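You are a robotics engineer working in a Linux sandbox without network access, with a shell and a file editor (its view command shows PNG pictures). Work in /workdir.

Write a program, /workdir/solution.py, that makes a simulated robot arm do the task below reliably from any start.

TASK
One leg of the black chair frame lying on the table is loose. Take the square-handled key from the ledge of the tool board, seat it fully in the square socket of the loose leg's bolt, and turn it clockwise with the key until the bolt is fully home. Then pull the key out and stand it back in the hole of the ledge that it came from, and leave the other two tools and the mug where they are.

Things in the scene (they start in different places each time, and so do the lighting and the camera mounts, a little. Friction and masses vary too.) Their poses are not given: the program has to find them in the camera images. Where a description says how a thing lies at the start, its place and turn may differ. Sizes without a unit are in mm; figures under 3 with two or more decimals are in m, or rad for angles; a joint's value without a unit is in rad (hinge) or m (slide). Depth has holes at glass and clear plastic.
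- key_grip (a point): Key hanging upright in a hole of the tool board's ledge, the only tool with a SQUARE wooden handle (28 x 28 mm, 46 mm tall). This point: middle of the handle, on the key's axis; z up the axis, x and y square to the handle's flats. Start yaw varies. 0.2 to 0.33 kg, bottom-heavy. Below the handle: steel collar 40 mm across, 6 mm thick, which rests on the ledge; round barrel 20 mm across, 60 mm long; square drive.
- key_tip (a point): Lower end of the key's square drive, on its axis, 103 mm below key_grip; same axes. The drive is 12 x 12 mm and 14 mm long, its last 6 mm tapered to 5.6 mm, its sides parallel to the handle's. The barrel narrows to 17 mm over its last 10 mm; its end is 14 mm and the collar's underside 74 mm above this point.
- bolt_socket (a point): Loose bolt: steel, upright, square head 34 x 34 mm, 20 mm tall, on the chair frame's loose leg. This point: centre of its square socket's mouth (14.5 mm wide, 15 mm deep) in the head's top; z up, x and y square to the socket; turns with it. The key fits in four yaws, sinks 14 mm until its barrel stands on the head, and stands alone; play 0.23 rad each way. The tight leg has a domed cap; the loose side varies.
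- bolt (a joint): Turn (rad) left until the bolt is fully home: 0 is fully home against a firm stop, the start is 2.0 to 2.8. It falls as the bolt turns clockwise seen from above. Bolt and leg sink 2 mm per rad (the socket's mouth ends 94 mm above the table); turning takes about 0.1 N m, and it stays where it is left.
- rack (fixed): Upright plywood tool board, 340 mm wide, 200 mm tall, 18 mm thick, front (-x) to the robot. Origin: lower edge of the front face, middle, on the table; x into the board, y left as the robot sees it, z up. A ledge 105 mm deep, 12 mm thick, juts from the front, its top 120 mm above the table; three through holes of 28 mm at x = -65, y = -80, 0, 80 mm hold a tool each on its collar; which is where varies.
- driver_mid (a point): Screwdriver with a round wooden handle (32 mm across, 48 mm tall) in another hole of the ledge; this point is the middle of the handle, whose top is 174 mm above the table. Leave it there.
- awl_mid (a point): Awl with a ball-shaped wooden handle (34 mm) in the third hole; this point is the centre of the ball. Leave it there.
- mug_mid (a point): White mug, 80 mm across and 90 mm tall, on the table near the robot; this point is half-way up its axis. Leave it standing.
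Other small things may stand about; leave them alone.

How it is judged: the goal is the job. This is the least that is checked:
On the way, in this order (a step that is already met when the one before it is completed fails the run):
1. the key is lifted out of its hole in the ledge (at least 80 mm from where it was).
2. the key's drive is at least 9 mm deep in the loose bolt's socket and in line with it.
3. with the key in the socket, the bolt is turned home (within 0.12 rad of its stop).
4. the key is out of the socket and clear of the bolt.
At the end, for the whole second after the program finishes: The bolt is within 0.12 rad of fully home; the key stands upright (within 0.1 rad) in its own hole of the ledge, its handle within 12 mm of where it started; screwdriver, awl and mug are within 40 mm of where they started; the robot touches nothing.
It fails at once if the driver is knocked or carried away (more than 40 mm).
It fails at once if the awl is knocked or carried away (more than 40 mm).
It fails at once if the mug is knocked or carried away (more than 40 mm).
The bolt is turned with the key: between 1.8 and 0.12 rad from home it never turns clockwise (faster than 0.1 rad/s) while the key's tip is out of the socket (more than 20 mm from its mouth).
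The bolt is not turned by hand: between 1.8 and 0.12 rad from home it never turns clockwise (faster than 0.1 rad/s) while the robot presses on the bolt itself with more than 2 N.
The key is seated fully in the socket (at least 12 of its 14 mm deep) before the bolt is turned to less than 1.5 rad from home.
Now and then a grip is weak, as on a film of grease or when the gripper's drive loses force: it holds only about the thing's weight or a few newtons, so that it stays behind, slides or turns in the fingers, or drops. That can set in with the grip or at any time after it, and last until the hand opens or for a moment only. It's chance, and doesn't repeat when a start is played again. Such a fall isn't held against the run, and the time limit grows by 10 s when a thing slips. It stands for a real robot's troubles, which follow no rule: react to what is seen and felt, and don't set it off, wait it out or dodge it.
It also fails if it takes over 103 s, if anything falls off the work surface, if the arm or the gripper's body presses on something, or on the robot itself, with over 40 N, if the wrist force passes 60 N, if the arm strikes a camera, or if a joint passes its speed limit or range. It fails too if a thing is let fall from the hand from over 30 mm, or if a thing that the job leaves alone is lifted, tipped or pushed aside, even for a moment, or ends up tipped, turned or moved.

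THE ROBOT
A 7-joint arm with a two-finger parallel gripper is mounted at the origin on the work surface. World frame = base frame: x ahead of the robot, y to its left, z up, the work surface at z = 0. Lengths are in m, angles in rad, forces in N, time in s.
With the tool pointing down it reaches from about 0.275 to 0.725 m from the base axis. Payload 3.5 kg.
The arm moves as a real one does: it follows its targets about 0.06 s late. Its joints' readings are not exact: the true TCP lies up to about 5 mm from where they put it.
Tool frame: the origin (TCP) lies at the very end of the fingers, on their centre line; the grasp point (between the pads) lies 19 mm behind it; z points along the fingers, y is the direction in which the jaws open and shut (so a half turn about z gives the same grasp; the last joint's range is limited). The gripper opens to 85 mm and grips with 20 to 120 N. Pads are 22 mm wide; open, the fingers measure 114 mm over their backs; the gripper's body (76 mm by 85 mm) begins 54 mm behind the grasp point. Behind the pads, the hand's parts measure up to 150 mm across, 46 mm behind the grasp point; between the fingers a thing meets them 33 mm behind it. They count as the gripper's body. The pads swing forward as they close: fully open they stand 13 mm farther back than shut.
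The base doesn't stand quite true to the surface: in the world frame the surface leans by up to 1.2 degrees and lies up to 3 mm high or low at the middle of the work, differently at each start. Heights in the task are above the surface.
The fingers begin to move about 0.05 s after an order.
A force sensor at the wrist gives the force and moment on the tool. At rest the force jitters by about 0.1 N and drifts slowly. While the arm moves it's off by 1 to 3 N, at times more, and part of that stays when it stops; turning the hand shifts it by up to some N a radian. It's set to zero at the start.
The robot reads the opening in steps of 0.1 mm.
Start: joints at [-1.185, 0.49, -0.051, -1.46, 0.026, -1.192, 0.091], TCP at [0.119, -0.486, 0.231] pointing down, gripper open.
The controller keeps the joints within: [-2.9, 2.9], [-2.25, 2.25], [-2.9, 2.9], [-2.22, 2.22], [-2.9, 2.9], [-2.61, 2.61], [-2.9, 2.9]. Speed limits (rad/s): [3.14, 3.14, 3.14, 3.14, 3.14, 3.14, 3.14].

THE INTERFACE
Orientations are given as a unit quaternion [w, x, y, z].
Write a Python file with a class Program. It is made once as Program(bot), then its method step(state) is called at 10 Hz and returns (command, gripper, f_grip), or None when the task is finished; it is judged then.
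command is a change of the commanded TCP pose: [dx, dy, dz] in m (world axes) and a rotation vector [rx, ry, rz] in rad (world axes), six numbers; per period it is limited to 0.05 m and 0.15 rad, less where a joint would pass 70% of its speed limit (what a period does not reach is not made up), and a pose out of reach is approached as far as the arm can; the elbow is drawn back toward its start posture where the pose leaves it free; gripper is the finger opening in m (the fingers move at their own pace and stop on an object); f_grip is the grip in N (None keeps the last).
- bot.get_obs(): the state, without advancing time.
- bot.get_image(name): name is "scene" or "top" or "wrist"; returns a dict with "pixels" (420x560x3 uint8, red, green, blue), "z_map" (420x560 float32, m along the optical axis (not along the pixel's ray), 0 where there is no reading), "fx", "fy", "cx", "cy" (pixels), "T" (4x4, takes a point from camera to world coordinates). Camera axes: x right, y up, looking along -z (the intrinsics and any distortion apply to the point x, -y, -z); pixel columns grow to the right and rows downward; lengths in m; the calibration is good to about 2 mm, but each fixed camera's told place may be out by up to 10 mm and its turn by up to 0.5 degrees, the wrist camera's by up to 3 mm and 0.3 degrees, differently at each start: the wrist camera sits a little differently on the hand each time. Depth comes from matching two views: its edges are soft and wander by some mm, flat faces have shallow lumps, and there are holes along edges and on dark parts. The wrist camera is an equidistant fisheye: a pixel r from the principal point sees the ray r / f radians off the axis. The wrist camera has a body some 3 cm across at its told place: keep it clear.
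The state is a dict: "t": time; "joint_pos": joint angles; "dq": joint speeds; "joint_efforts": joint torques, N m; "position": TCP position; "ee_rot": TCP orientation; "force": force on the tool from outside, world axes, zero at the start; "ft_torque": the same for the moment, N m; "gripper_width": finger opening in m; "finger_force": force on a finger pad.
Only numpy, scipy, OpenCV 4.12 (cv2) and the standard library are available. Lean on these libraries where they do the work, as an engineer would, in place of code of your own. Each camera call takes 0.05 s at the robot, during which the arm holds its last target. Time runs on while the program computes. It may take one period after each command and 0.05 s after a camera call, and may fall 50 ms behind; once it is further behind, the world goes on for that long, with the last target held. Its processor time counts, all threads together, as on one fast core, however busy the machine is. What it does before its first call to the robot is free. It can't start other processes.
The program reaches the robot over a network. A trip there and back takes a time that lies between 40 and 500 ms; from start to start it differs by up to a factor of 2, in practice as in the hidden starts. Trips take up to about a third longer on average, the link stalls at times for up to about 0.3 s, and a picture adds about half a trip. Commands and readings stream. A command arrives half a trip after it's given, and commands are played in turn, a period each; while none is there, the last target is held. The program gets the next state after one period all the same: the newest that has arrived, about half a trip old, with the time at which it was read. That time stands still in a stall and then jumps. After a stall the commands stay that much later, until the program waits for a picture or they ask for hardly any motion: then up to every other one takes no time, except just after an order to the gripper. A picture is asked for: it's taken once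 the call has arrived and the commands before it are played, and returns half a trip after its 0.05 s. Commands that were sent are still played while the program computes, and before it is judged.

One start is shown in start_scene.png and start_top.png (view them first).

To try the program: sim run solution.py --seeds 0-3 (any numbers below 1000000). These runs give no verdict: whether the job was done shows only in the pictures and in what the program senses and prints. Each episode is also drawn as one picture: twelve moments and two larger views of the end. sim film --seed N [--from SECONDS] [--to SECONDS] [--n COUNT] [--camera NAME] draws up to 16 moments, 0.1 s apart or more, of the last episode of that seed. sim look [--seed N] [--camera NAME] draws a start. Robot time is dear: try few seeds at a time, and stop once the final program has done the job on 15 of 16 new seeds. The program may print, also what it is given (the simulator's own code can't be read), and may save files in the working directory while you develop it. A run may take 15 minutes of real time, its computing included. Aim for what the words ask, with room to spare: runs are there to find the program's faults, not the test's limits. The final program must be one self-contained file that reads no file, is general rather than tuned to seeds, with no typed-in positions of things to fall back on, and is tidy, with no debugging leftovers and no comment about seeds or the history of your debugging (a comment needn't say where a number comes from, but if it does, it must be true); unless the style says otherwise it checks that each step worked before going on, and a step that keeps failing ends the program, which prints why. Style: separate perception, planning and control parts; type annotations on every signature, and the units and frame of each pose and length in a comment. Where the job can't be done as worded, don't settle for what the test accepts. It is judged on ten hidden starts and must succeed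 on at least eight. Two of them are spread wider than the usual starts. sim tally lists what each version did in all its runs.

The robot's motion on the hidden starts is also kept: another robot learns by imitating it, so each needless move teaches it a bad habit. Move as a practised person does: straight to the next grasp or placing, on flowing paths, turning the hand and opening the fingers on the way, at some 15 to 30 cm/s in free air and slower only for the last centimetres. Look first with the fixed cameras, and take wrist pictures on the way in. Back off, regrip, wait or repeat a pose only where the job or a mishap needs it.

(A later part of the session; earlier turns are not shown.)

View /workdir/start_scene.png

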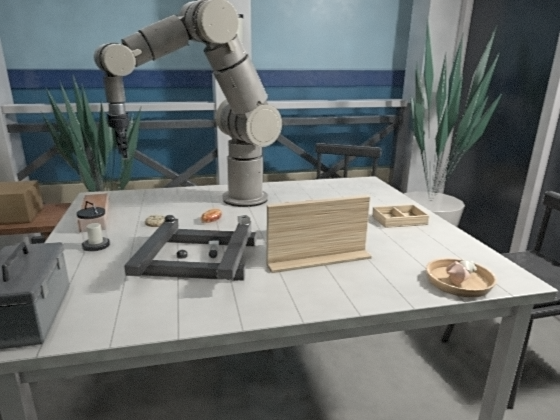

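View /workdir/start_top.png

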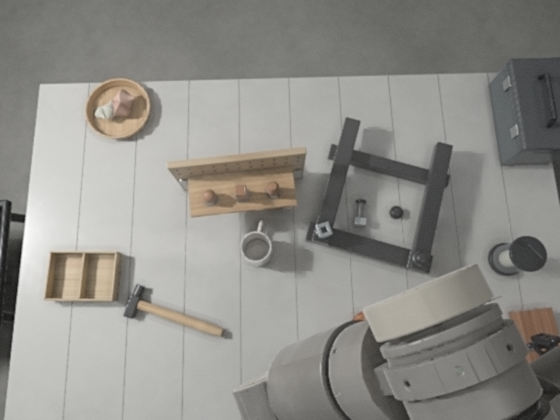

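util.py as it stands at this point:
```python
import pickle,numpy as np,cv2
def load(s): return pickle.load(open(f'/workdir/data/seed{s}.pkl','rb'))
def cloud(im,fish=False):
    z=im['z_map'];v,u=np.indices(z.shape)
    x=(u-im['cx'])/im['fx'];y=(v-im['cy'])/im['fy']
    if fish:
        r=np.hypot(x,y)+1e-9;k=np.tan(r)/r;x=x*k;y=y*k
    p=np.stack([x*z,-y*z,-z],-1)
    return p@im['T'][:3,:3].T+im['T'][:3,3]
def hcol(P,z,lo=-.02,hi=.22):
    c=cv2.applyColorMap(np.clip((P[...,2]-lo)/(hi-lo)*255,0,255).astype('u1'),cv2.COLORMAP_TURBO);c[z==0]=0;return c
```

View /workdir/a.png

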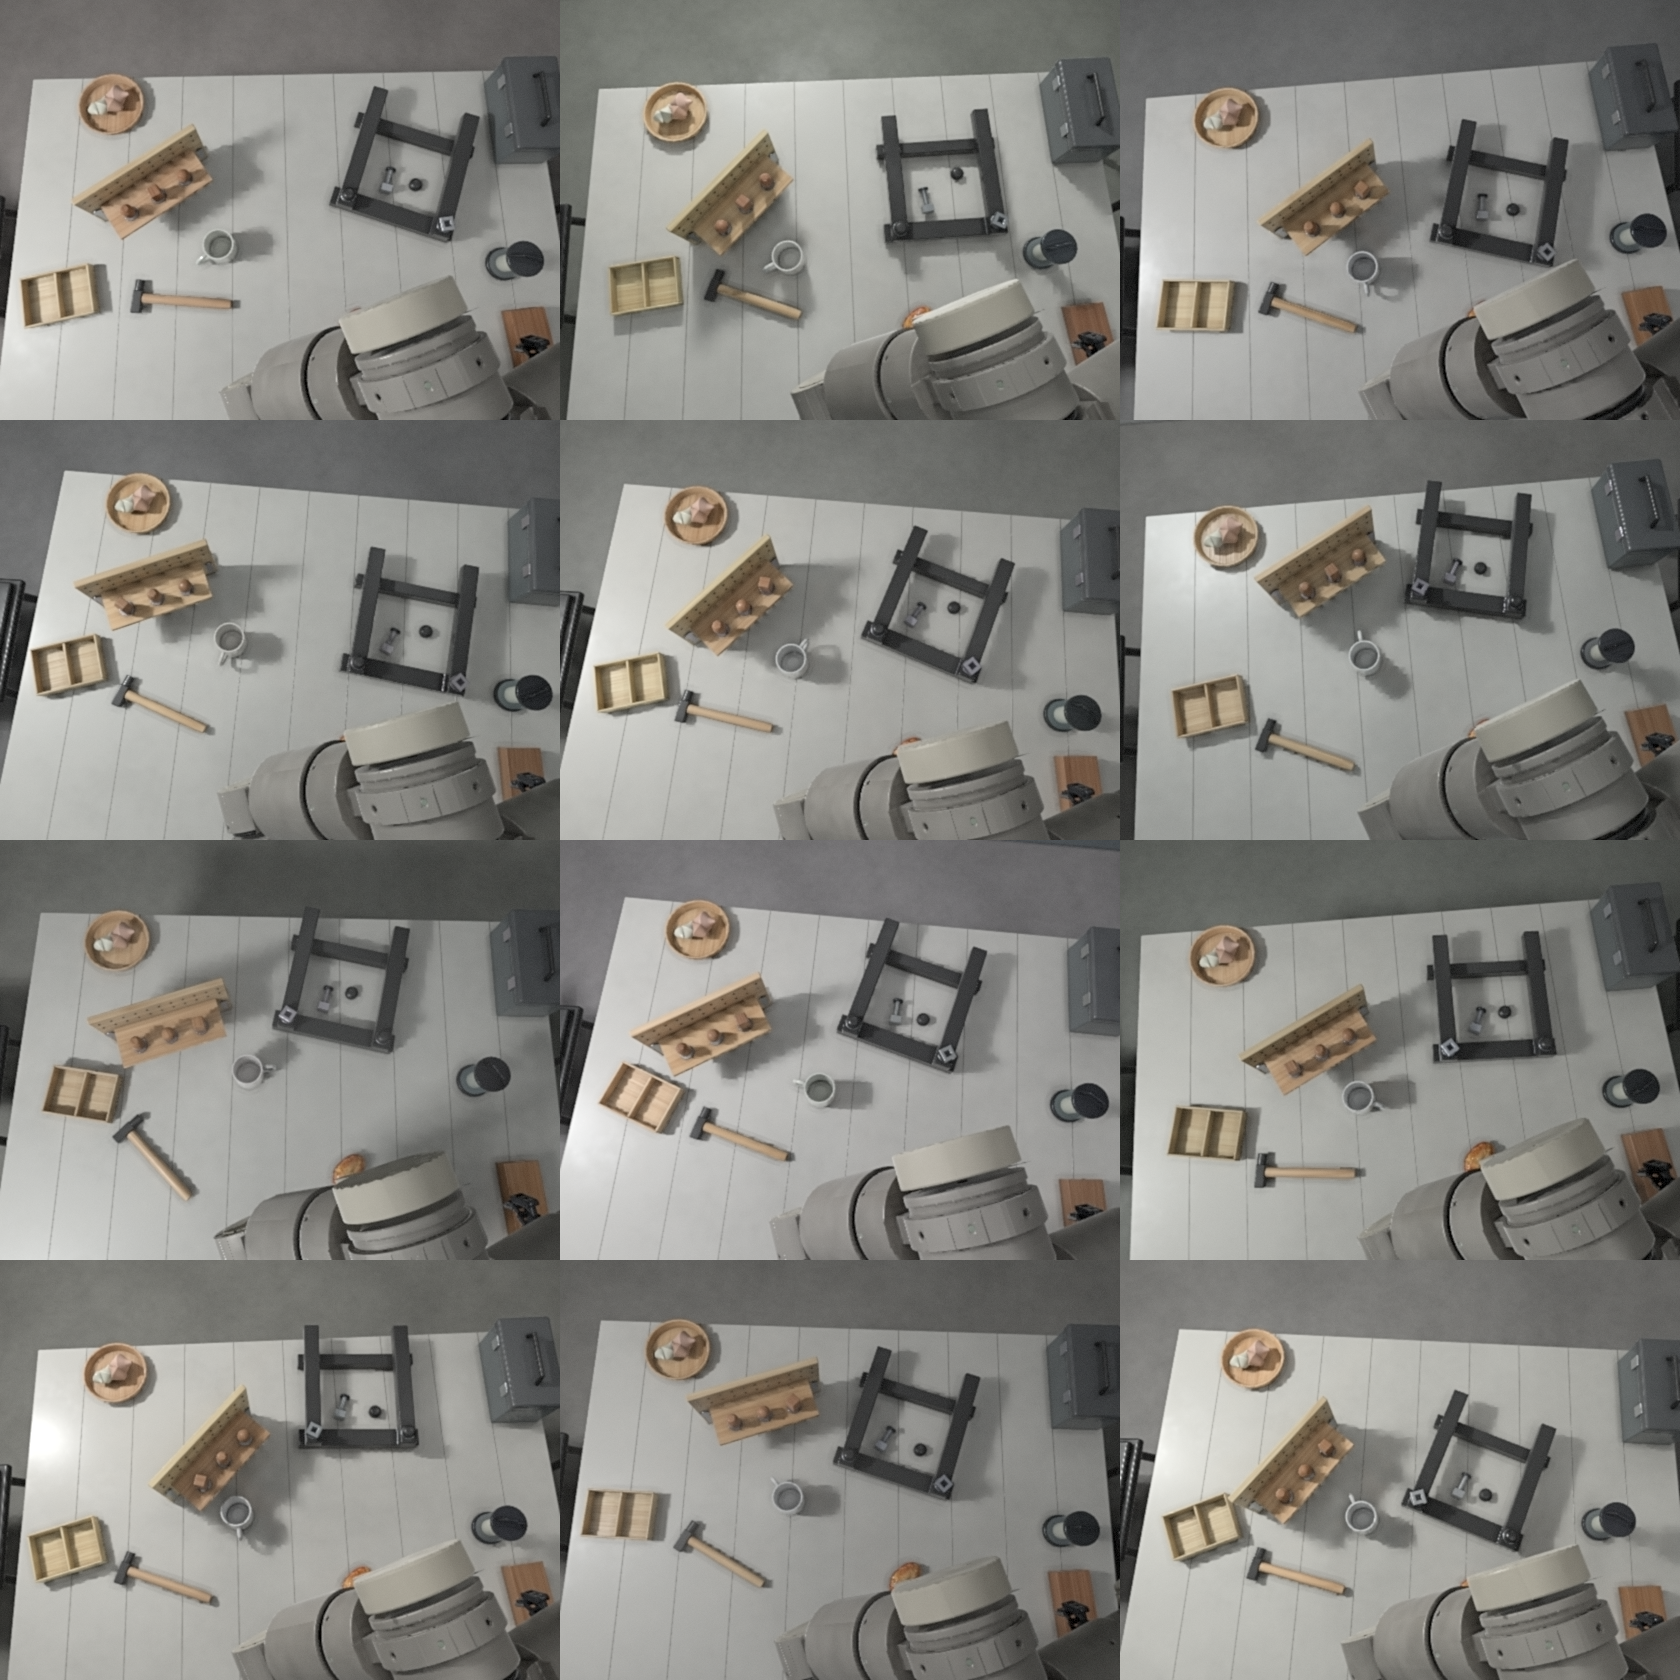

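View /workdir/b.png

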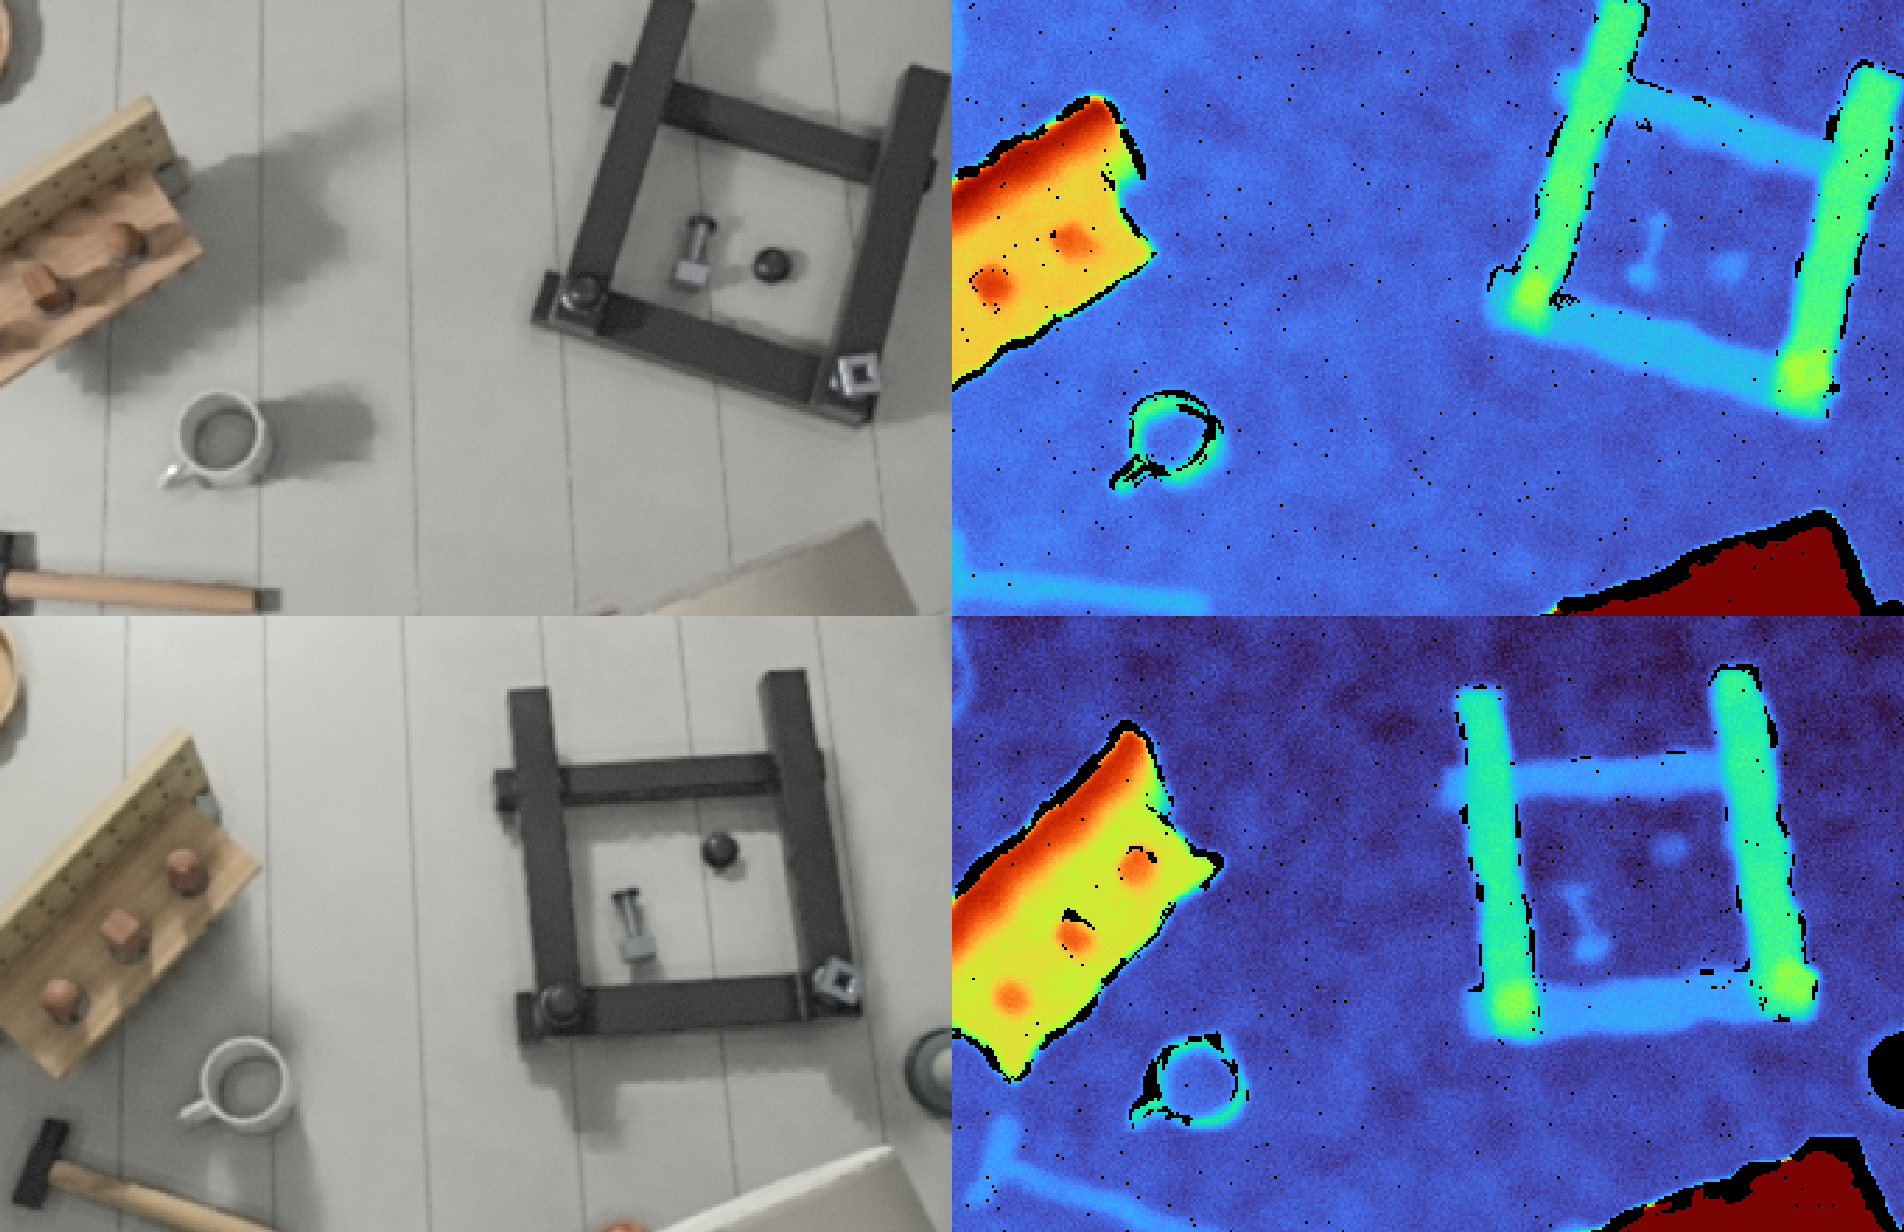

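```bash
cd /workdir; python3 - <<'E'
from util import *
from scipy.spatial.transform import Rotation as R
np.set_printoptions(precision=4,suppress=True)
r=[]
for s in (0,2):
    d=load(s);im=d['wrist'];P=cloud(im,True)
    sc=d['scene'];Q=cloud(sc)
    r.append(np.hstack([im['pixels'][...,::-1],hcol(P,im['z_map'],-.02,.35),sc['pixels'][...,::-1],hcol(Q,sc['z_map'])]))
cv2.imwrite('b.png',np.vstack(r))
for s in range(12):
    d=load(s);o=d['obs'];T=np.eye(4);T[:3,:3]=R.from_quat(o['ee_rot'],scalar_first=True).as_matrix();T[:3,3]=o['position']
    X=np.linalg.inv(T)@d['wrist']['T']
    print(X[:3,3],R.from_matrix(X[:3,:3]).as_rotvec(),o['position'],o['joint_pos'])
print(X,T)
E
```

View /workdir/b.png

```text
[ 0.0704 -0.0191 -0.1433] [2.0696 2.068  0.2972] [ 0.1202 -0.4844  0.2272] [-1.1845  0.4977 -0.0489 -1.4603  0.0267 -1.1923  0.0911]
[ 0.0704 -0.0191 -0.1433] [2.0695 2.0681 0.2972] [ 0.1189 -0.4816  0.2252] [-1.1847  0.4977 -0.0491 -1.4666  0.0267 -1.1923  0.0911]
[ 0.0704 -0.0191 -0.1433] [2.0696 2.068  0.2973] [ 0.1195 -0.4824  0.229 ] [-1.1844  0.4899 -0.0489 -1.4667  0.0267 -1.1923  0.0911]
[ 0.0704 -0.0192 -0.1433] [2.0697 2.068  0.2972] [ 0.1207 -0.4853  0.231 ] [-1.1844  0.4899 -0.0488 -1.4602  0.0267 -1.1923  0.0911]
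[ 0.0704 -0.0191 -0.1433] [2.0695 2.068  0.2973] [ 0.1192 -0.4824  0.2291] [-1.1847  0.4899 -0.0491 -1.4666  0.0267 -1.1923  0.0911]
[ 0.0704 -0.0191 -0.1433] [2.0695 2.068  0.2973] [ 0.1191 -0.4815  0.2252] [-1.1844  0.4976 -0.0489 -1.4667  0.0267 -1.1923  0.0911]
[ 0.0704 -0.0191 -0.1433] [2.0695 2.068  0.2973] [ 0.1192 -0.4824  0.2291] [-1.1847  0.4899 -0.0491 -1.4666  0.0267 -1.1923  0.0911]
[ 0.0704 -0.0192 -0.1433] [2.0696 2.068  0.2973] [ 0.1195 -0.4823  0.229 ] [-1.1844  0.4899 -0.0489 -1.4667  0.0267 -1.1923  0.0911]
[ 0.0704 -0.0191 -0.1433] [2.0695 2.068  0.2973] [ 0.1193 -0.4824  0.2291] [-1.1847  0.4899 -0.049  -1.4666  0.0267 -1.1923  0.0911]
[ 0.0704 -0.0191 -0.1433] [2.0696 2.0681 0.2972] [ 0.1203 -0.4854  0.231 ] [-1.1848  0.4899 -0.0491 -1.4602  0.0267 -1.1923  0.0911]
[ 0.0704 -0.0192 -0.1433] [2.0696 2.068  0.2973] [ 0.1193 -0.4824  0.229 ] [-1.1847  0.4899 -0.0491 -1.4667  0.0267 -1.1923  0.0911]
[ 0.0704 -0.0192 -0.1433] [2.0696 2.068  0.2973] [ 0.1194 -0.4824  0.229 ] [-1.1846  0.4899 -0.0489 -1.4666  0.0267 -1.1923  0.0911]
[[ 0.0007  0.9597  0.2812  0.0704]
 [ 1.     -0.0008  0.0004 -0.0192]
 [ 0.0006  0.2812 -0.9597 -0.1433]
 [ 0.      0.      0.      1.    ]] [[ 0.2396 -0.9709 -0.0005  0.1194]
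 [-0.9708 -0.2396  0.0068 -0.4824]
 [-0.0067 -0.0011 -1.      0.229 ]
 [ 0.      0.      0.      1.    ]]
```

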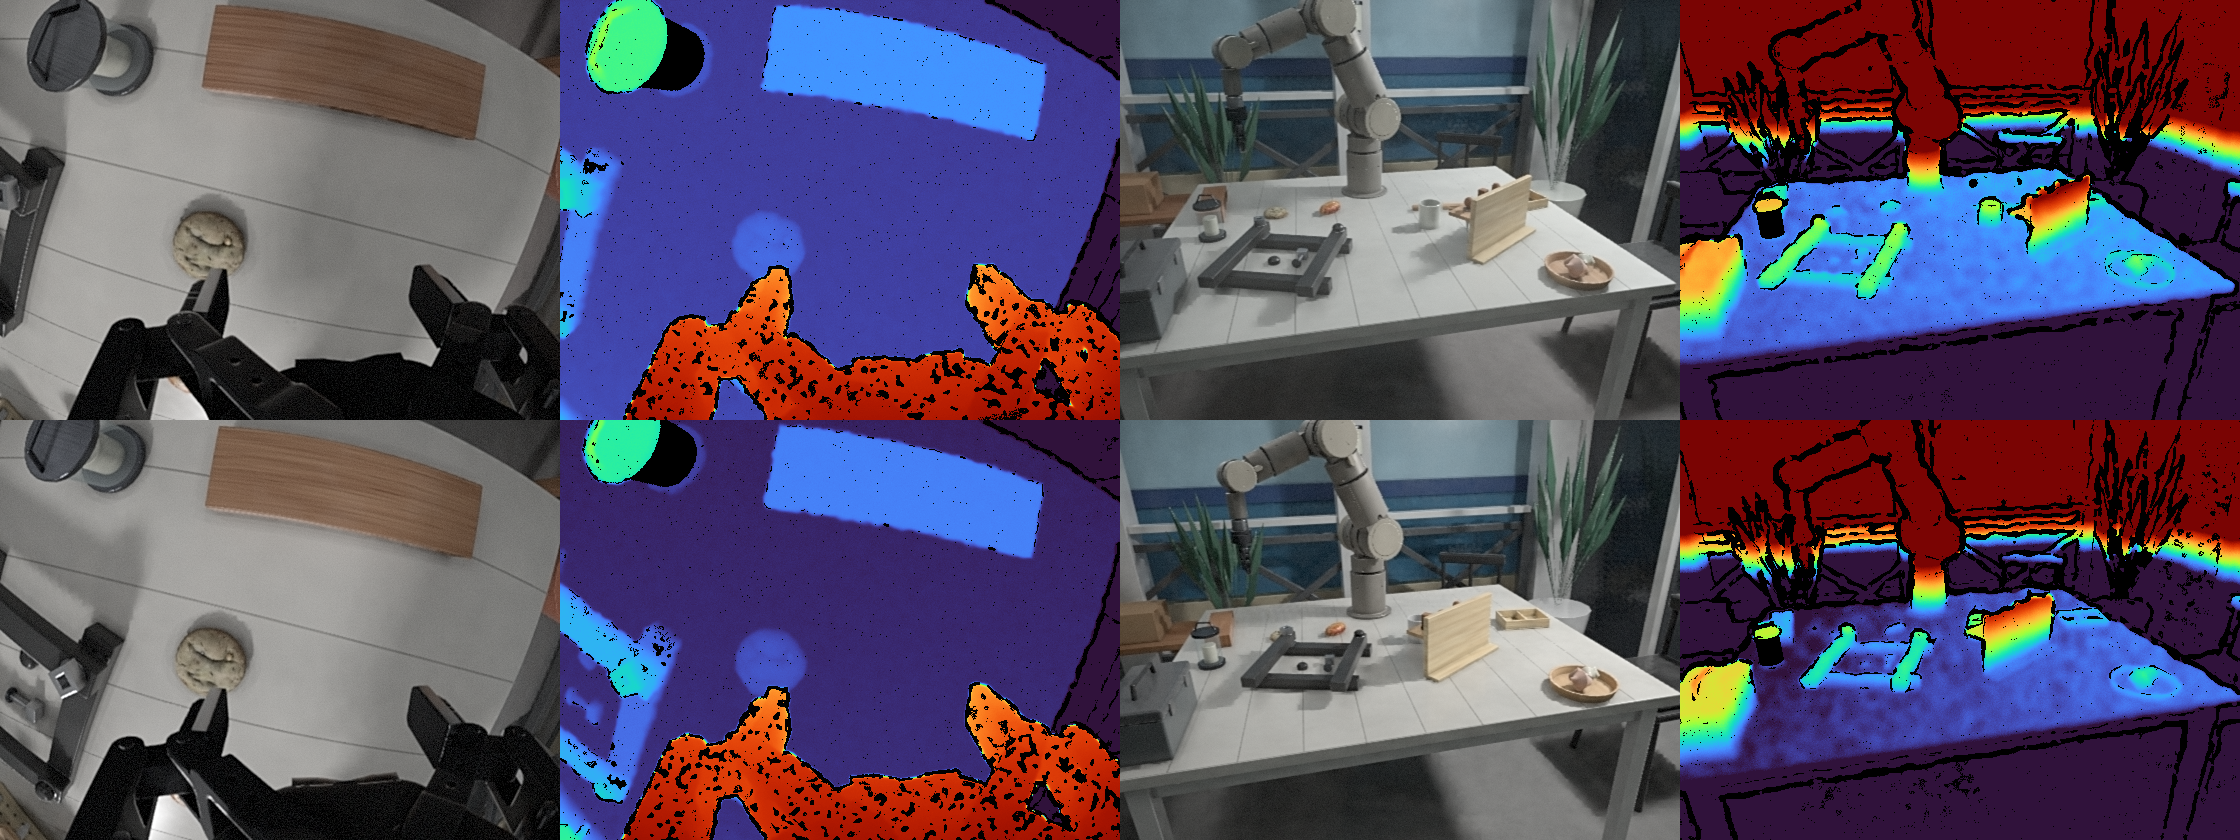

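```bash
cd /workdir; cat > t1.py <<'E'
from util import *
from scipy import ndimage as ni
np.set_printoptions(precision=4,suppress=True)
def table(P,ok):
    p=P[::4,::4][ok[::4,::4]];p=p[(abs(p[:,2])<.04)&(np.hypot(p[:,0],p[:,1])<.9)]
    A=np.c_[p[:,:2],np.ones(len(p))];k=np.ones(len(p),bool)
    for tol in(.015,.008,.005,.004):
        c=np.linalg.lstsq(A[k],p[k,2],rcond=None)[0];k=abs(A@c-p[:,2])<tol
    return c
rows=[];rb=[]
for s in range(12):
    im=load(s)['top'];P=cloud(im);ok=im['z_map']>0;c=table(P,ok)
    h=P[...,2]-P[...,0]*c[0]-P[...,1]*c[1]-c[2]
    lab,n=ni.label(ok&(h>.105)&(h<.23))
    for i in range(1,n+1):
        m=lab==i
        if m.sum()<1000: continue
        top=P[m&(h>.185)][:,:2]; led=P[m&(abs(h-.12)<.008)][:,:2]
        if len(top)<100 or len(led)<300: continue
        r=cv2.minAreaRect(top.astype('f4'));r2=cv2.minAreaRect(led.astype('f4'))
        mu=top.mean(0);w,v=np.linalg.eigh(np.cov(top.T));x=v[:,0]*np.sign(v[:,0]@(mu-led.mean(0)));y=np.array([-x[1],x[0]])
        t=P[m&(h>.15)][:,:2];t=t[(t-mu)@x<-.04]
        q=np.c_[(t-mu)@x,(t-mu)@y]
        cs=[q[abs(q[:,1]-k)<.03].mean(0) for k in(-.08,0,.08)]
        print(s,c,mu,np.degrees(np.arctan2(x[1],x[0])).round(1),np.array(r[1]),np.array(r2[1]),np.array(cs).ravel())
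        o=mu+x*np.mean(cs,0)[0]+y*np.mean(cs,0)[1]
        g=np.mgrid[.04:-.04:-.0005,.12:-.12:-.0005]
        W=o+g[0][...,None]*x+g[1][...,None]*y;W=np.dstack([W,W@c[:2]+c[2]+.172])
        C=(W-im['T'][:3,3])@im['T'][:3,:3]
        u=im['cx']+im['fx']*C[...,0]/-C[...,2];v=im['cy']-im['fy']*C[...,1]/-C[...,2]
        rows.append(cv2.remap(im['pixels'][...,::-1].copy(),u.astype('f4'),v.astype('f4'),cv2.INTER_CUBIC))
cv2.imwrite('a.png',np.vstack([np.hstack(rows[i:i+3]) for i in range(0,12,3)]))
E
python3 t1.py
```

View /workdir/a.png

```text
0 [-0.0022  0.0129  0.0095] [0.6102 0.3633] 33.1 [0.0224 0.3324] [0.1605 0.3618] [-0.072  -0.0804 -0.0707 -0.0032 -0.0755  0.0722]
1 [-0.0199  0.0067  0.0075] [0.5756 0.3288] 44.9 [0.0262 0.3244] [0.154  0.3455] [-0.0708 -0.0783 -0.0757  0.0057 -0.0733  0.0813]
2 [0.0057 0.0154 0.0057] [0.5799 0.2167] 33.2 [0.023  0.3302] [0.1496 0.3484] [-0.0696 -0.0793 -0.0698 -0.0022 -0.0699  0.0785]
3 [ 0.018   0.     -0.0115] [0.6034 0.4014] 24.2 [0.025  0.3325] [0.1579 0.3421] [-0.0736 -0.0841 -0.0731 -0.0048 -0.0735  0.0715]
4 [-0.0147 -0.0032  0.0022] [0.58   0.3541] 49.3 [0.03   0.3267] [0.1592 0.3411] [-0.0704 -0.0918 -0.0739 -0.0135 -0.0766  0.0667]
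5 [-0.0013  0.0176 -0.0006] [0.7162 0.2159] 28.7 [0.0249 0.3226] [0.1589 0.3496] [-0.0743 -0.087  -0.0718 -0.0072 -0.0718  0.0715]
6 [-0.0121 -0.0026  0.0106] [0.6105 0.3145] 19.1 [0.0256 0.332 ] [0.1543 0.3537] [-0.0754 -0.0768 -0.071   0.0035 -0.0775  0.0818]
7 [ 0.0157  0.0154 -0.0135] [0.5576 0.4001] 33.4 [0.0299 0.3396] [0.1658 0.3705] [-0.0726 -0.0834 -0.0728 -0.0045 -0.0718  0.0767]
8 [-0.0072 -0.0016  0.0097] [0.5765 0.2438] 26.9 [0.0189 0.3268] [0.1524 0.3486] [-0.0715 -0.0842 -0.0729 -0.0087 -0.0711  0.0744]
9 [-0.0115 -0.0076  0.0052] [0.5932 0.2314] 46.3 [0.0282 0.3273] [0.147 0.344] [-0.071  -0.0919 -0.074  -0.0073 -0.0726  0.0717]
10 [-0.016   0.0135  0.0108] [0.6919 0.2493] 18.7 [0.0253 0.3197] [0.1566 0.3491] [-0.0708 -0.0935 -0.0765 -0.0147 -0.0713  0.0656]
11 [ 0.0019 -0.0075 -0.0072] [0.518  0.3376] 53.9 [0.0223 0.3317] [0.155  0.3531] [-0.0715 -0.0766 -0.0713  0.0007 -0.0737  0.084 ]
```

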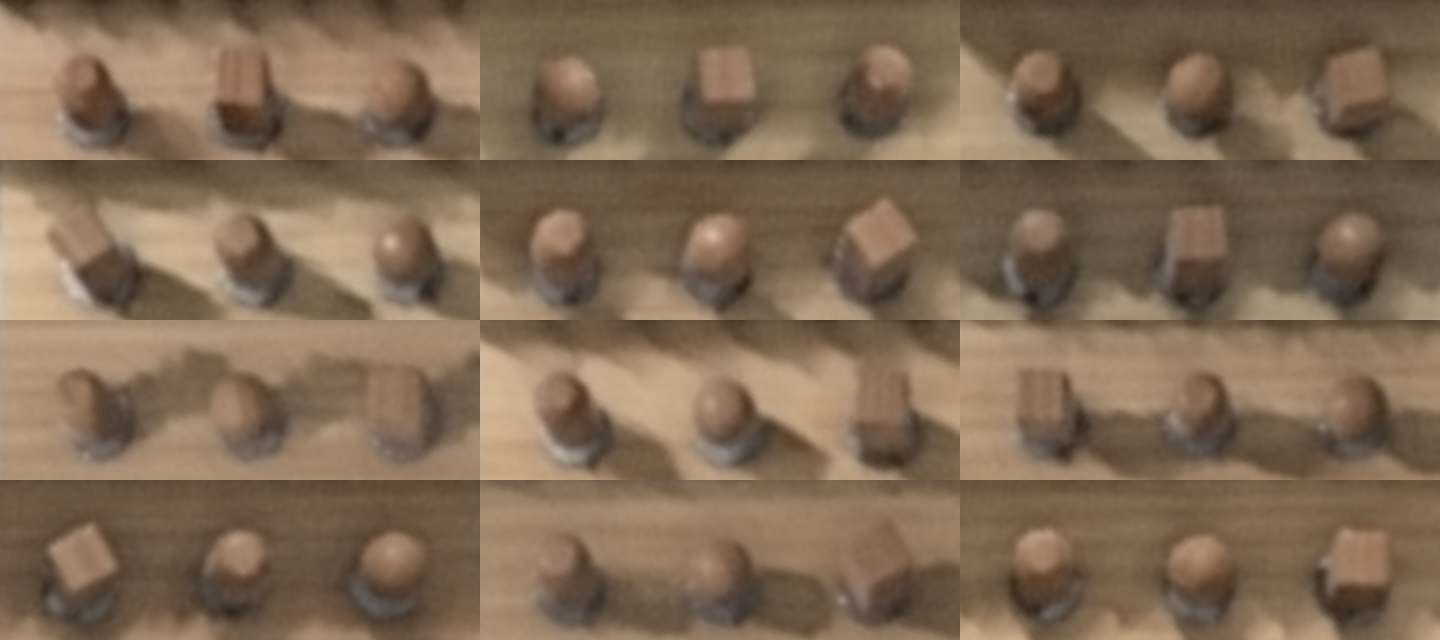

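```bash
cd /workdir; cat > p_head.py <<'E'
"""Tighten the chair's loose bolt with the square key, then put the key back.

Units are m, rad, N and s throughout. Frames: "world" is the robot's base frame, "tool" has its
origin at the TCP (z along the fingers, y along the jaws' travel). A "height" is measured from
the table, a "yaw" is counter-clockwise seen from above, from world x.
"""
from __future__ import annotations

from dataclasses import dataclass, replace
from typing import Any, Callable, Generator, Optional, Sequence

import cv2
import numpy as np
from scipy import ndimage
from scipy.optimize import least_squares
from scipy.spatial.transform import Rotation, Slerp

cv2.setNumThreads(1)

Array = np.ndarray
State = dict[str, Any]
Command = tuple[list[float], float, float]  # TCP step (world; m, rad), opening (m), grip (N)

# Sizes of the things, m.
LEDGE_HEIGHT = 0.120
BOARD_HEIGHT = 0.200
BOARD_WIDTH = 0.340
HOLE_PITCH = 0.080
HOLE_TO_BOARD = 0.074  # from a hole's axis to the board's middle plane
HANDLE_WIDTH = 0.028
HANDLE_TOP_HEIGHT = 0.172  # with the key hanging in the ledge
KEY_LENGTH = 0.126  # from the handle's top to the tip
COLLAR_TO_TIP = 0.074  # from the collar's underside
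DRIVE_LENGTH = 0.014
HEAD_WIDTH = 0.034
SOCKET_WIDTH = 0.0145
MOUTH_HEIGHT = 0.099  # of the socket, with the bolt loose

QUARTER = np.pi / 2


class TaskError(Exception):
    """A step has failed for good."""


def wrap(angle: float, period: float) -> float:
    """The angle (rad) brought to within half a period (rad) of zero."""
    return (angle + period / 2) % period - period / 2


def unit(vector: Array) -> Array:
    return vector / np.linalg.norm(vector)

E
cat > p_perc.py <<'E'

# ======================================================================================
# Perception
# ======================================================================================

class View:
    """One colour and depth picture with its camera model."""

    def __init__(self, image: dict[str, Any], fisheye: bool) -> None:
        self.colour: Array = image["pixels"].astype(np.float32)
        self.depth: Array = image["z_map"]  # m along the optical axis
        self.focal = np.array([image["fx"], image["fy"]])  # pixels
        self.centre = np.array([image["cx"], image["cy"]])  # pixels
        self.axes: Array = image["T"][:3, :3] * [1, -1, -1]  # right, down, ahead; world
        self.origin: Array = image["T"][:3, 3]  # m, world
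        self.fisheye = fisheye
        rows, columns = np.indices(self.depth.shape, dtype=np.float32)
        x = (columns - image["cx"]) / image["fx"]
        y = (rows - image["cy"]) / image["fy"]
        if fisheye:
            angle = np.maximum(np.hypot(x, y), 1e-6)
            stretch = np.tan(angle) / angle
            x, y = x * stretch, y * stretch
        local = np.dstack([x * self.depth, y * self.depth, self.depth])
        self.points: Array = local @ self.axes.T + self.origin  # m, world, one a pixel
        self.valid: Array = self.depth > 0

    def project(self, points: Array) -> Array:
        """Pixel (column, row) of points (m, world)."""
        local = (points - self.origin) @ self.axes
        plane = local[..., :2] / np.maximum(local[..., 2:], 1e-3)
        if self.fisheye:
            radius = np.maximum(np.linalg.norm(plane, axis=-1, keepdims=True), 1e-9)
            plane = plane * np.arctan(radius) / radius
        return plane * self.focal + self.centre

    def sample(self, layer: Array, points: Array) -> Array:
        """Values of an image layer at a 2-D grid of points (m, world)."""
        pixels = self.project(points).astype(np.float32)
        return cv2.remap(layer, pixels, None, cv2.INTER_CUBIC, borderMode=cv2.BORDER_REPLICATE)


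@dataclass(frozen=True)
class Table:
    """The work surface."""

    up: Array  # unit normal, world
    offset: float  # m, distance of the surface from the world's origin along `up`

    def height(self, points: Array) -> Array:
        """Height (m) of points (m, world)."""
        return points @ self.up - self.offset

    def at_height(self, point: Array, height: float) -> Array:
        """The point (m, world) moved along the normal to a height (m)."""
        return point + (height - self.height(point)) * self.up

    def axes(self, yaw: float) -> Array:
        """Columns x, y, z (world) of an upright frame with the yaw (rad)."""
        y = unit(np.cross(self.up, [np.cos(yaw), np.sin(yaw), 0.0]))
        return np.column_stack([np.cross(y, self.up), y, self.up])


@dataclass(frozen=True)
class Square:
    """A level square face: the top of the key's handle or of the bolt's head."""

    centre: Array  # m, world
    yaw: float  # rad, of one of its sides
    score: float  # strength of its outline in the picture


@dataclass(frozen=True)
class Rack:
    yaw: float  # rad, of the direction into the board
    tools: Array  # 3 x 3, m, world: the holes' axes at the height of the handles' tops


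def fit_table(view: View) -> Table:
    """The dominant plane near z = 0."""
    points = view.points[::4, ::4][view.valid[::4, ::4]]
    points = points[(np.abs(points[:, 2]) < 0.04) & (np.hypot(points[:, 0], points[:, 1]) < 0.9)]
    design = np.column_stack([points[:, :2], np.ones(len(points))])
    inliers = np.ones(len(points), bool)
    for tolerance in (0.015, 0.008, 0.005, 0.004, 0.004):
        plane = np.linalg.lstsq(design[inliers], points[inliers, 2], rcond=None)[0]
        inliers = np.abs(design @ plane - points[:, 2]) < tolerance
    up = unit(np.array([-plane[0], -plane[1], 1.0]))
    return Table(up, float(plane[2] * up[2]))


def level_grid(centre: Array, axes: Array, reach: float, cell: float) -> Array:
    """Square grid of points (m, world) about a centre, in the plane of the first two axes."""
    count = round(reach / cell)
    ticks = np.arange(-count, count + 1) * cell
    return centre + ticks[:, None, None] * axes[:, 0] + ticks[None, :, None] * axes[:, 1]


def search_square(view: View, table: Table, guess: Array, width: float, slack: float,
                  cell: float) -> Square:
    """The best outline of a level square (`width`, m) within `slack` (m) of a guess (m, world).

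    The picture is resampled in the square's plane, `cell` (m) to a pixel, for each trial yaw.
    """
    half, free = round(width / 2 / cell), round(slack / cell)
    middle = half + free + 2
    logs = np.log(view.colour + 12.0)
    best = Square(guess, 0.0, -1.0)

    def shifted(layer: Array, row: int, column: int) -> Array:
        return layer[middle + row - free:middle + row + free + 1,
                     middle + column - free:middle + column + free + 1]

    for yaw in np.arange(0.0, QUARTER, np.radians(5.0)):
        grid = level_grid(guess, table.axes(yaw), middle * cell, cell)
        patch = view.sample(logs, grid)
        score = np.zeros((2 * free + 1, 2 * free + 1))
        for across in (0, 1):
            window = (half, 1) if across == 0 else (1, half)
            slope = cv2.blur(np.gradient(patch, axis=across), window)
            straight = np.sqrt(np.linalg.norm(slope, axis=2))
            for side in (-half, half):
                for along in (-(half // 2), half // 2):
                    score += shifted(straight, *((side, along) if across == 0 else (along, side)))
        row, column = np.unravel_index(score.argmax(), score.shape)
        if score.max() > best.score:
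            best = Square(shifted(grid, 0, 0)[row, column], float(yaw), float(score.max()))
    return best


def find_rack(view: View, table: Table) -> Rack:
    """The tool board, as a long top edge with a ledge and three handles on one side of it."""
    height = table.height(view.points)
    labels, count = ndimage.label(view.valid & (height > 0.105) & (height < 0.23))
    for label in np.flatnonzero(np.bincount(labels.ravel())[1:] > 1000) + 1:
        points, heights = view.points[labels == label], height[labels == label]
        top = points[heights > BOARD_HEIGHT - 0.016]
        ledge = points[np.abs(heights - LEDGE_HEIGHT) < 0.008]
        if len(top) < 100 or len(ledge) < 300:
            continue
        middle = np.median(top, axis=0)
        along = cv2.fitLine(top[:, :2].astype(np.float32), cv2.DIST_L1, 0, 1e-4, 1e-4)[:2, 0]
        inward = np.array([along[1], -along[0]])
        inward *= np.sign(inward @ (middle - ledge.mean(axis=0))[:2])
        yaw = float(np.arctan2(inward[1], inward[0]))
        axes = table.axes(yaw)
        ends = np.percentile((top - middle) @ axes[:, 1], [1, 99])
        if abs(ends[1] - ends[0] - BOARD_WIDTH) > 0.06:
            continue
        middle = middle + ends.mean() * axes[:, 1]
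        handles = (points[heights > LEDGE_HEIGHT + 0.03] - middle) @ axes
        holes = np.array([[-HOLE_TO_BOARD, k * HOLE_PITCH, 0.0] for k in (-1, 0, 1)])
        groups = [handles[np.linalg.norm((handles - hole)[:, :2], axis=1) < 0.032] - hole
                  for hole in holes]
        if min(len(group) for group in groups) < 10:
            continue
        holes += np.mean([group.mean(axis=0) for group in groups], axis=0)
        return Rack(yaw, np.array([table.at_height(middle + axes @ hole, HANDLE_TOP_HEIGHT)
                                   for hole in holes]))
    raise TaskError("the tool board is not to be seen")


def find_bolt(view: View, table: Table) -> Optional[Square]:
    """The loose bolt's head, roughly: a bright patch that stands on a dark leg."""
    height = table.height(view.points)
    grey = view.colour.mean(axis=2)
    table_grey = np.median(grey[view.valid & (np.abs(height) < 0.005)])
    dark_bar = view.valid & (height > 0.02) & (height < 0.115) & (grey < 0.55 * table_grey)
    labels, _ = ndimage.label(ndimage.binary_closing(dark_bar, iterations=2))
    frames = []
    for label in np.flatnonzero(np.bincount(labels.ravel())[1:] > 1000) + 1:
        heights = height[(labels == label) & view.valid]
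        frames.append((min(np.sum(np.abs(heights - 0.072) < 0.012),
                           np.sum(np.abs(heights - 0.035) < 0.012)), label))
    if not frames:
        return None
    frame = ndimage.binary_dilation(labels == max(frames)[1], iterations=8)
    raised = frame & view.valid & (np.abs(height - MOUTH_HEIGHT) < 0.015)
    leg_grey = np.median(grey[labels == max(frames)[1]])
    steel = raised & (grey > 1.5 * leg_grey)
    density = cv2.blur(steel.astype(np.float32), (15, 15))
    row, column = np.unravel_index(density.argmax(), density.shape)
    print('bolt density', density.max(), leg_grey/table_grey, sorted(frames))
    if density.max() < 0.2:
        return None
    window = np.s_[max(row - 9, 0):row + 10, max(column - 9, 0):column + 10]
    guess = table.at_height(view.points[window][steel[window]].mean(axis=0), MOUTH_HEIGHT)
    return search_square(view, table, guess, HEAD_WIDTH, 0.008, 0.001)

E
cat p_head.py p_perc.py > lib.py; cat > t2.py <<'E'
from util import *
from lib import *
import time
np.set_printoptions(precision=4,suppress=True)
truth=[1,1,0,2,0,1,0,0,2,2,0,0];rows=[]
def patch(v,t,sq,w):
    g=level_grid(sq.centre,t.axes(sq.yaw),.04,.0005);p=np.clip(v.sample(v.colour,g),0,255).astype('u1')[...,::-1].copy()
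    k=round(w/2/.0005);cv2.rectangle(p,(80-k,80-k),(80+k,80+k),(0,255,0),1);return p
for s in range(12):
    t0=time.process_time()
    v=View(load(s)['top'],False);t=fit_table(v);r=find_rack(v,t)
    sq=[search_square(v,t,p,HANDLE_WIDTH,.007,.001) for p in r.tools]
    b=find_bolt(v,t)
    print(s,truth[s],np.array([q.score for q in sq]),r.tools[truth[s]],b,time.process_time()-t0)
    rows.append(np.hstack([patch(v,t,sq[truth[s]],.028),patch(v,t,b,.034)]))
cv2.imwrite('a.png',np.vstack([np.hstack(rows[i:i+4]) for i in range(0,12,4)]))
E
OMP_NUM_THREADS=1 python3 t2.py
```

View /workdir/a.png

```text
bolt density 0.60444444 0.3442308 [(np.int64(63), np.int64(105)), (np.int64(510), np.int64(7)), (np.int64(2820), np.int64(9))]
0 1 [2.0075 2.5258 2.6013] [0.5515 0.3202 0.1845] Square(centre=array([ 0.4677, -0.4036,  0.1023]), yaw=0.08726646259971647, score=3.979340583086014) 0.131037152
bolt density 0.58666664 0.38076153 [(np.int64(32), np.int64(103)), (np.int64(2454), np.int64(20))]
1 1 [1.8438 2.5381 1.9979] [0.5219 0.279  0.171 ] Square(centre=array([ 0.4693, -0.3696,  0.0947]), yaw=1.2217304763960306, score=3.1449533700942993) 0.11277119899999999
bolt density 0.5422222 0.31512603 [(np.int64(448), np.int64(10)), (np.int64(2497), np.int64(30))]
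2 0 [2.5042 2.2665 2.4326] [0.5659 0.1106 0.1826] Square(centre=array([ 0.3726, -0.3436,  0.1016]), yaw=0.6108652381980153, score=3.5586232244968414) 0.10809699700000008
bolt density 0.52444446 0.33852142 [(np.int64(423), np.int64(15)), (np.int64(2744), np.int64(21))]
3 2 [2.327  2.596  2.4072] [0.5057 0.439  0.1696] Square(centre=array([ 0.3974, -0.4291,  0.0946]), yaw=0.7853981633974483, score=2.847524121403694) 0.10647910300000007
bolt density 0.44 0.35937497 [(np.int64(283), np.int64(42)), (np.int64(2503), np.int64(19))]
4 0 [2.965  2.2762 2.2372] [0.6027 0.2378 0.1646] Square(centre=array([ 0.4446, -0.31  ,  0.0957]), yaw=0.7853981633974483, score=3.557057350873947) 0.10973160299999996
bolt density 0.48 0.35042736 [(np.int64(2500), np.int64(16))]
5 1 [2.2129 2.7326 2.0874] [0.6561 0.1742 0.1736] Square(centre=array([ 0.6155, -0.0453,  0.0968]), yaw=0.9599310885968813, score=3.536584883928299) 0.11538865199999981
bolt density 0.48 0.39915964 [(np.int64(64), np.int64(104)), (np.int64(365), np.int64(8)), (np.int64(2613), np.int64(1))]
6 0 [1.7507 1.93   2.01  ] [0.5652 0.2172 0.1751] Square(centre=array([ 0.6149, -0.0009,  0.1021]), yaw=0.9599310885968813, score=3.6387425363063812) 0.114297286
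bolt density 0.56 0.35361218 [(np.int64(507), np.int64(16)), (np.int64(2768), np.int64(2))]
7 0 [1.9433 2.3382 2.4749] [0.5433 0.2903 0.1715] Square(centre=array([ 0.5297, -0.2371,  0.0902]), yaw=0.5235987755982988, score=3.761907935142517) 0.10635890399999992
bolt density 0.5733333 0.3249476 [(np.int64(73), np.int64(126)), (np.int64(443), np.int64(7)), (np.int64(2455), np.int64(18))]
8 2 [2.0308 2.1965 2.2006] [0.4791 0.2772 0.1777] Square(centre=array([ 0.5078, -0.1188,  0.1052]), yaw=0.5235987755982988, score=3.8402765095233917) 0.10526207799999998
bolt density 0.5422222 0.3679061 [(np.int64(2411), np.int64(8))]
9 2 [2.2062 2.1721 3.3961] [0.492  0.228  0.1698] Square(centre=array([ 0.6335, -0.0677,  0.0974]), yaw=1.0471975511965976, score=3.5541893541812897) 0.10482703900000012
bolt density 0.5511111 0.34945053 [(np.int64(446), np.int64(6)), (np.int64(2554), np.int64(20))]
10 0 [1.8858 1.7029 1.7784] [0.6533 0.1366 0.1743] Square(centre=array([ 0.4641, -0.2556,  0.099 ]), yaw=0.6981317007977318, score=3.6566501557826996) 0.11045781700000012
bolt density 0.6888889 0.34351143 [(np.int64(2413), np.int64(24))]
11 0 [2.8135 2.1364 1.9387] [0.5379 0.2338 0.1641] Square(centre=array([ 0.4335, -0.0089,  0.0927]), yaw=0.3490658503988659, score=3.8611204028129578) 0.12103430399999993
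```

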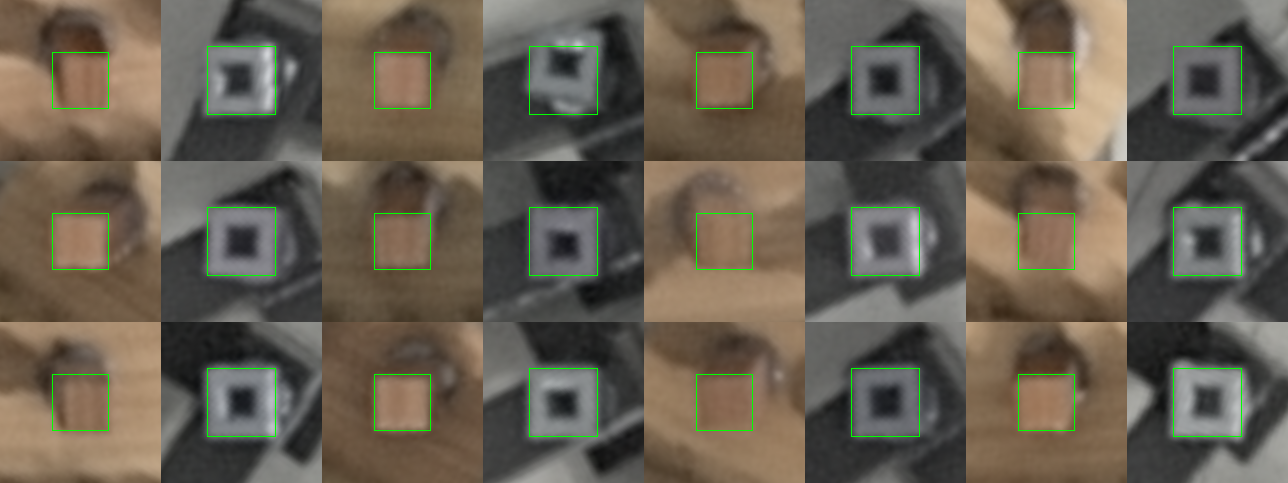

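```bash
cd /workdir; cat > t3.py <<'E'
from util import *
from lib import *
np.set_printoptions(precision=3,suppress=True)
truth=[1,1,0,2,0,1,0,0,2,2,0,0]
for s in range(12):
    v=View(load(s)['top'],False);t=fit_table(v);r=find_rack(v,t)
    sq=[search_square(v,t,p,HANDLE_WIDTH,.007,.001) for p in r.tools]
    f=[];f2=[]
    for q in sq:
        p=v.sample(np.log(v.colour+12),level_grid(q.centre,t.axes(q.yaw),.011,.001)).mean(2)
        f.append(p.std());f2.append(min(p.std(0).mean(),p.std(1).mean()))
    sc=np.array([q.score for q in sq]);f=np.array(f);f2=np.array(f2)
    print(s,truth[s],sc,f,f2,(sc/np.sqrt(f2)).argmax(),sc/np.sqrt(f2))
E
python3 t3.py
cat > ex1.py <<'E'

import pickle,os
def down(table,yaw): return Rotation.from_matrix(table.axes(yaw)*[1,-1,-1])
class Program:
    def __init__(s,bot):
        s.bot=bot;s.log={'st':[],'im':[]};o=bot.get_obs();s.p=o['position'].copy();s.r=Rotation.from_quat(o['ee_rot'],scalar_first=True);s.g=s.job();s.w=.085
    def pic(s,n):
        im=s.bot.get_image(n);s.log['im'].append((n,im,s.bot.get_obs(),s.p.copy()));return View(im,n=='wrist')
    def go(s,p,r,T):
        n=round(T*10);p0=s.p.copy();r0=s.r;rv=(r*r0.inv()).as_rotvec()
        for i in range(1,n+1):
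            u=(1-np.cos(np.pi*i/n))/2;q=p0+u*(p-p0);rr=Rotation.from_rotvec(rv*u)*r0
            c=list(q-s.p)+list((rr*s.r.inv()).as_rotvec());s.p=q;s.r=rr
            yield c,s.w,60
    def job(s):
        v=s.pic('top');t=fit_table(v);r=find_rack(v,t);b=find_bolt(v,t)
        sq=[search_square(v,t,p,HANDLE_WIDTH,.007,.001) for p in r.tools]
        f=[]
        for q in sq:
            p=v.sample(np.log(v.colour+12),level_grid(q.centre,t.axes(q.yaw),.011,.001)).mean(2);f.append(q.score/np.sqrt(min(p.std(0).mean(),p.std(1).mean())))
        k=sq[np.argmax(f)];yaw=r.yaw+wrap(k.yaw-r.yaw,QUARTER)
        s.w=.052
        yield from s.go(b.centre+t.up*.15,down(t,np.arctan2(b.centre[1],b.centre[0])),2.5)
        s.pic('wrist')
        yield from s.go(k.centre+t.up*.055,down(t,yaw),3)
        v=s.pic('wrist')
        yield from s.go(s.p,s.r,.5)
        v=s.pic('wrist')
        m=v.valid&(np.linalg.norm(v.points-k.centre,axis=2)<.025);h=np.percentile(t.height(v.points[m]),80)
        k2=search_square(v,t,t.at_height(k.centre,h),HANDLE_WIDTH,.014,.0005);print(k,k2,h)
        yaw=yaw+wrap(k2.yaw-yaw,QUARTER)
        yield from s.go(k2.centre+t.up*.02,down(t,yaw),.7)
        s.pic('wrist')
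        yield from s.go(k2.centre-t.up*.036,down(t,yaw),1)
        s.pic('wrist')
        s.w=0
        yield from s.go(s.p,s.r,1.2)
        s.pic('wrist')
        yield from s.go(s.p+t.up*.03,s.r,.8)
        s.pic('wrist')
        yield from s.go(s.p+t.up*.14,s.r,1.2)
        s.pic('wrist')
        az=np.arctan2(b.centre[1],b.centre[0]);y2=az+1.4+wrap(b.yaw-az-1.4,QUARTER)
        yield from s.go(t.at_height(b.centre,t.height(s.p)),down(t,y2),3)
        yield from s.go(b.centre+t.up*(.09+.06),s.r,.8)
        s.pic('wrist')
        yield from s.go(b.centre+t.up*(.09+.03),s.r,.8)
        s.pic('wrist')
        yield from s.go(s.p,s.r,.5)
        fn='/workdir/data/e_%d.pkl'%int(abs(s.log['im'][0][1]['T'][0,3])*1e7);pickle.dump(s.log,open(fn,'wb'));print(fn)
    def step(s,st):
        s.log['st'].append((st,s.p.copy(),s.r.as_quat()));return next(s.g,None)
E
cat lib.py ex1.py > dev.py; sim run dev.py --seeds 0-1; sim run dev.py --seeds 5; ls pics
```

```text
0 1 [2.007 2.526 2.601] [0.225 0.113 0.242] [0.107 0.032 0.128] 1 [ 6.136 14.024  7.266]
1 1 [1.844 2.538 1.998] [0.232 0.031 0.218] [0.136 0.018 0.073] 1 [ 5.    19.138  7.388]
2 0 [2.504 2.266 2.433] [0.03  0.232 0.251] [0.022 0.104 0.078] 0 [16.726  7.018  8.684]
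3 2 [2.327 2.596 2.407] [0.247 0.237 0.055] [0.16  0.104 0.022] 2 [ 5.82   8.046 16.193]
4 0 [2.965 2.276 2.237] [0.031 0.179 0.216] [0.018 0.13  0.097] 0 [21.855  6.307  7.188]
5 1 [2.213 2.733 2.087] [0.172 0.031 0.241] [0.119 0.023 0.076] 1 [ 6.405 18.178  7.556]
6 0 [1.751 1.93  2.01 ] [0.044 0.175 0.179] [0.023 0.124 0.124] 0 [11.594  5.481  5.715]
7 0 [1.943 2.338 2.475] [0.058 0.225 0.211] [0.024 0.124 0.111] 0 [12.669  6.64   7.431]
8 2 [2.031 2.196 2.201] [0.224 0.209 0.098] [0.142 0.11  0.042] 2 [ 5.398  6.609 10.678]
9 2 [2.206 2.172 3.396] [0.145 0.218 0.044] [0.103 0.096 0.029] 2 [ 6.88   7.014 19.859]
10 0 [1.886 1.703 1.778] [0.036 0.204 0.207] [0.018 0.097 0.105] 0 [14.112  5.475  5.489]
11 0 [2.814 2.136 1.939] [0.032 0.207 0.251] [0.021 0.094 0.161] 0 [19.35   6.976  4.836]
seed 0: ran (20.25 s, 0.07 s of it while the program computed)
  peaks (forces smoothed over 0.04 s; joint_speed as a share of its limit): {'wrist_N': 5.03, 'joint_speed': 0.23}
  printed:
    bolt density 0.60444444 0.3442308 [(np.int64(63), np.int64(105)), (np.int64(510), np.int64(7)), (np.int64(2820), np.int64(9))]
    Square(centre=array([0.55333134, 0.31901686, 0.18443526]), yaw=0.5235987755982988, score=2.5257563441991806) Square(centre=array([0.54631198, 0.320202  , 0.18152055]), yaw=0.5235987755982988, score=3.029798209667206) 0.16905526213641345
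    /workdir/data/e_2558140.pkl
seed 1: ran (20.13 s, 0.07 s of it while the program computed)
  peaks (forces smoothed over 0.04 s; joint_speed as a share of its limit): {'wrist_N': 5.88, 'joint_speed': 0.27}
  printed:
    bolt density 0.58666664 0.38076153 [(np.int64(32), np.int64(103)), (np.int64(2454), np.int64(20))]
    Square(centre=array([0.52608429, 0.27938505, 0.17091956]), yaw=0.8726646259971648, score=2.538067564368248) Square(centre=array([0.53023463, 0.26482654, 0.17270152]), yaw=0.8726646259971648, score=2.5706528425216675) 0.17396232383090743
    /workdir/data/e_2535544.pkl
seed 0 drawn, picture: /workdir/pics/film_14_0.png
seed 1 drawn, picture: /workdir/pics/film_14_1.png
2 run
seed 5: ran (20.67 s, 0.12 s of it while the program computed)
  peaks (forces smoothed over 0.04 s; joint_speed as a share of its limit): {'wrist_N': 5.35, 'joint_speed': 0.22}
  printed:
    bolt density 0.48 0.35042736 [(np.int64(2500), np.int64(16))]
    Square(centre=array([0.65858478, 0.17791228, 0.17370135]), yaw=0.5235987755982988, score=2.7325639128684998) Square(centre=array([0.66620155, 0.17839261, 0.17205397]), yaw=0.6108652381980153, score=2.7968433648347855) 0.17035387319826473
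    /workdir/data/e_2454215.pkl
seed 5 drawn, picture: /workdir/pics/film_15_5.png
1 run
film_14_0.png
film_14_1.png
film_15_5.png
```

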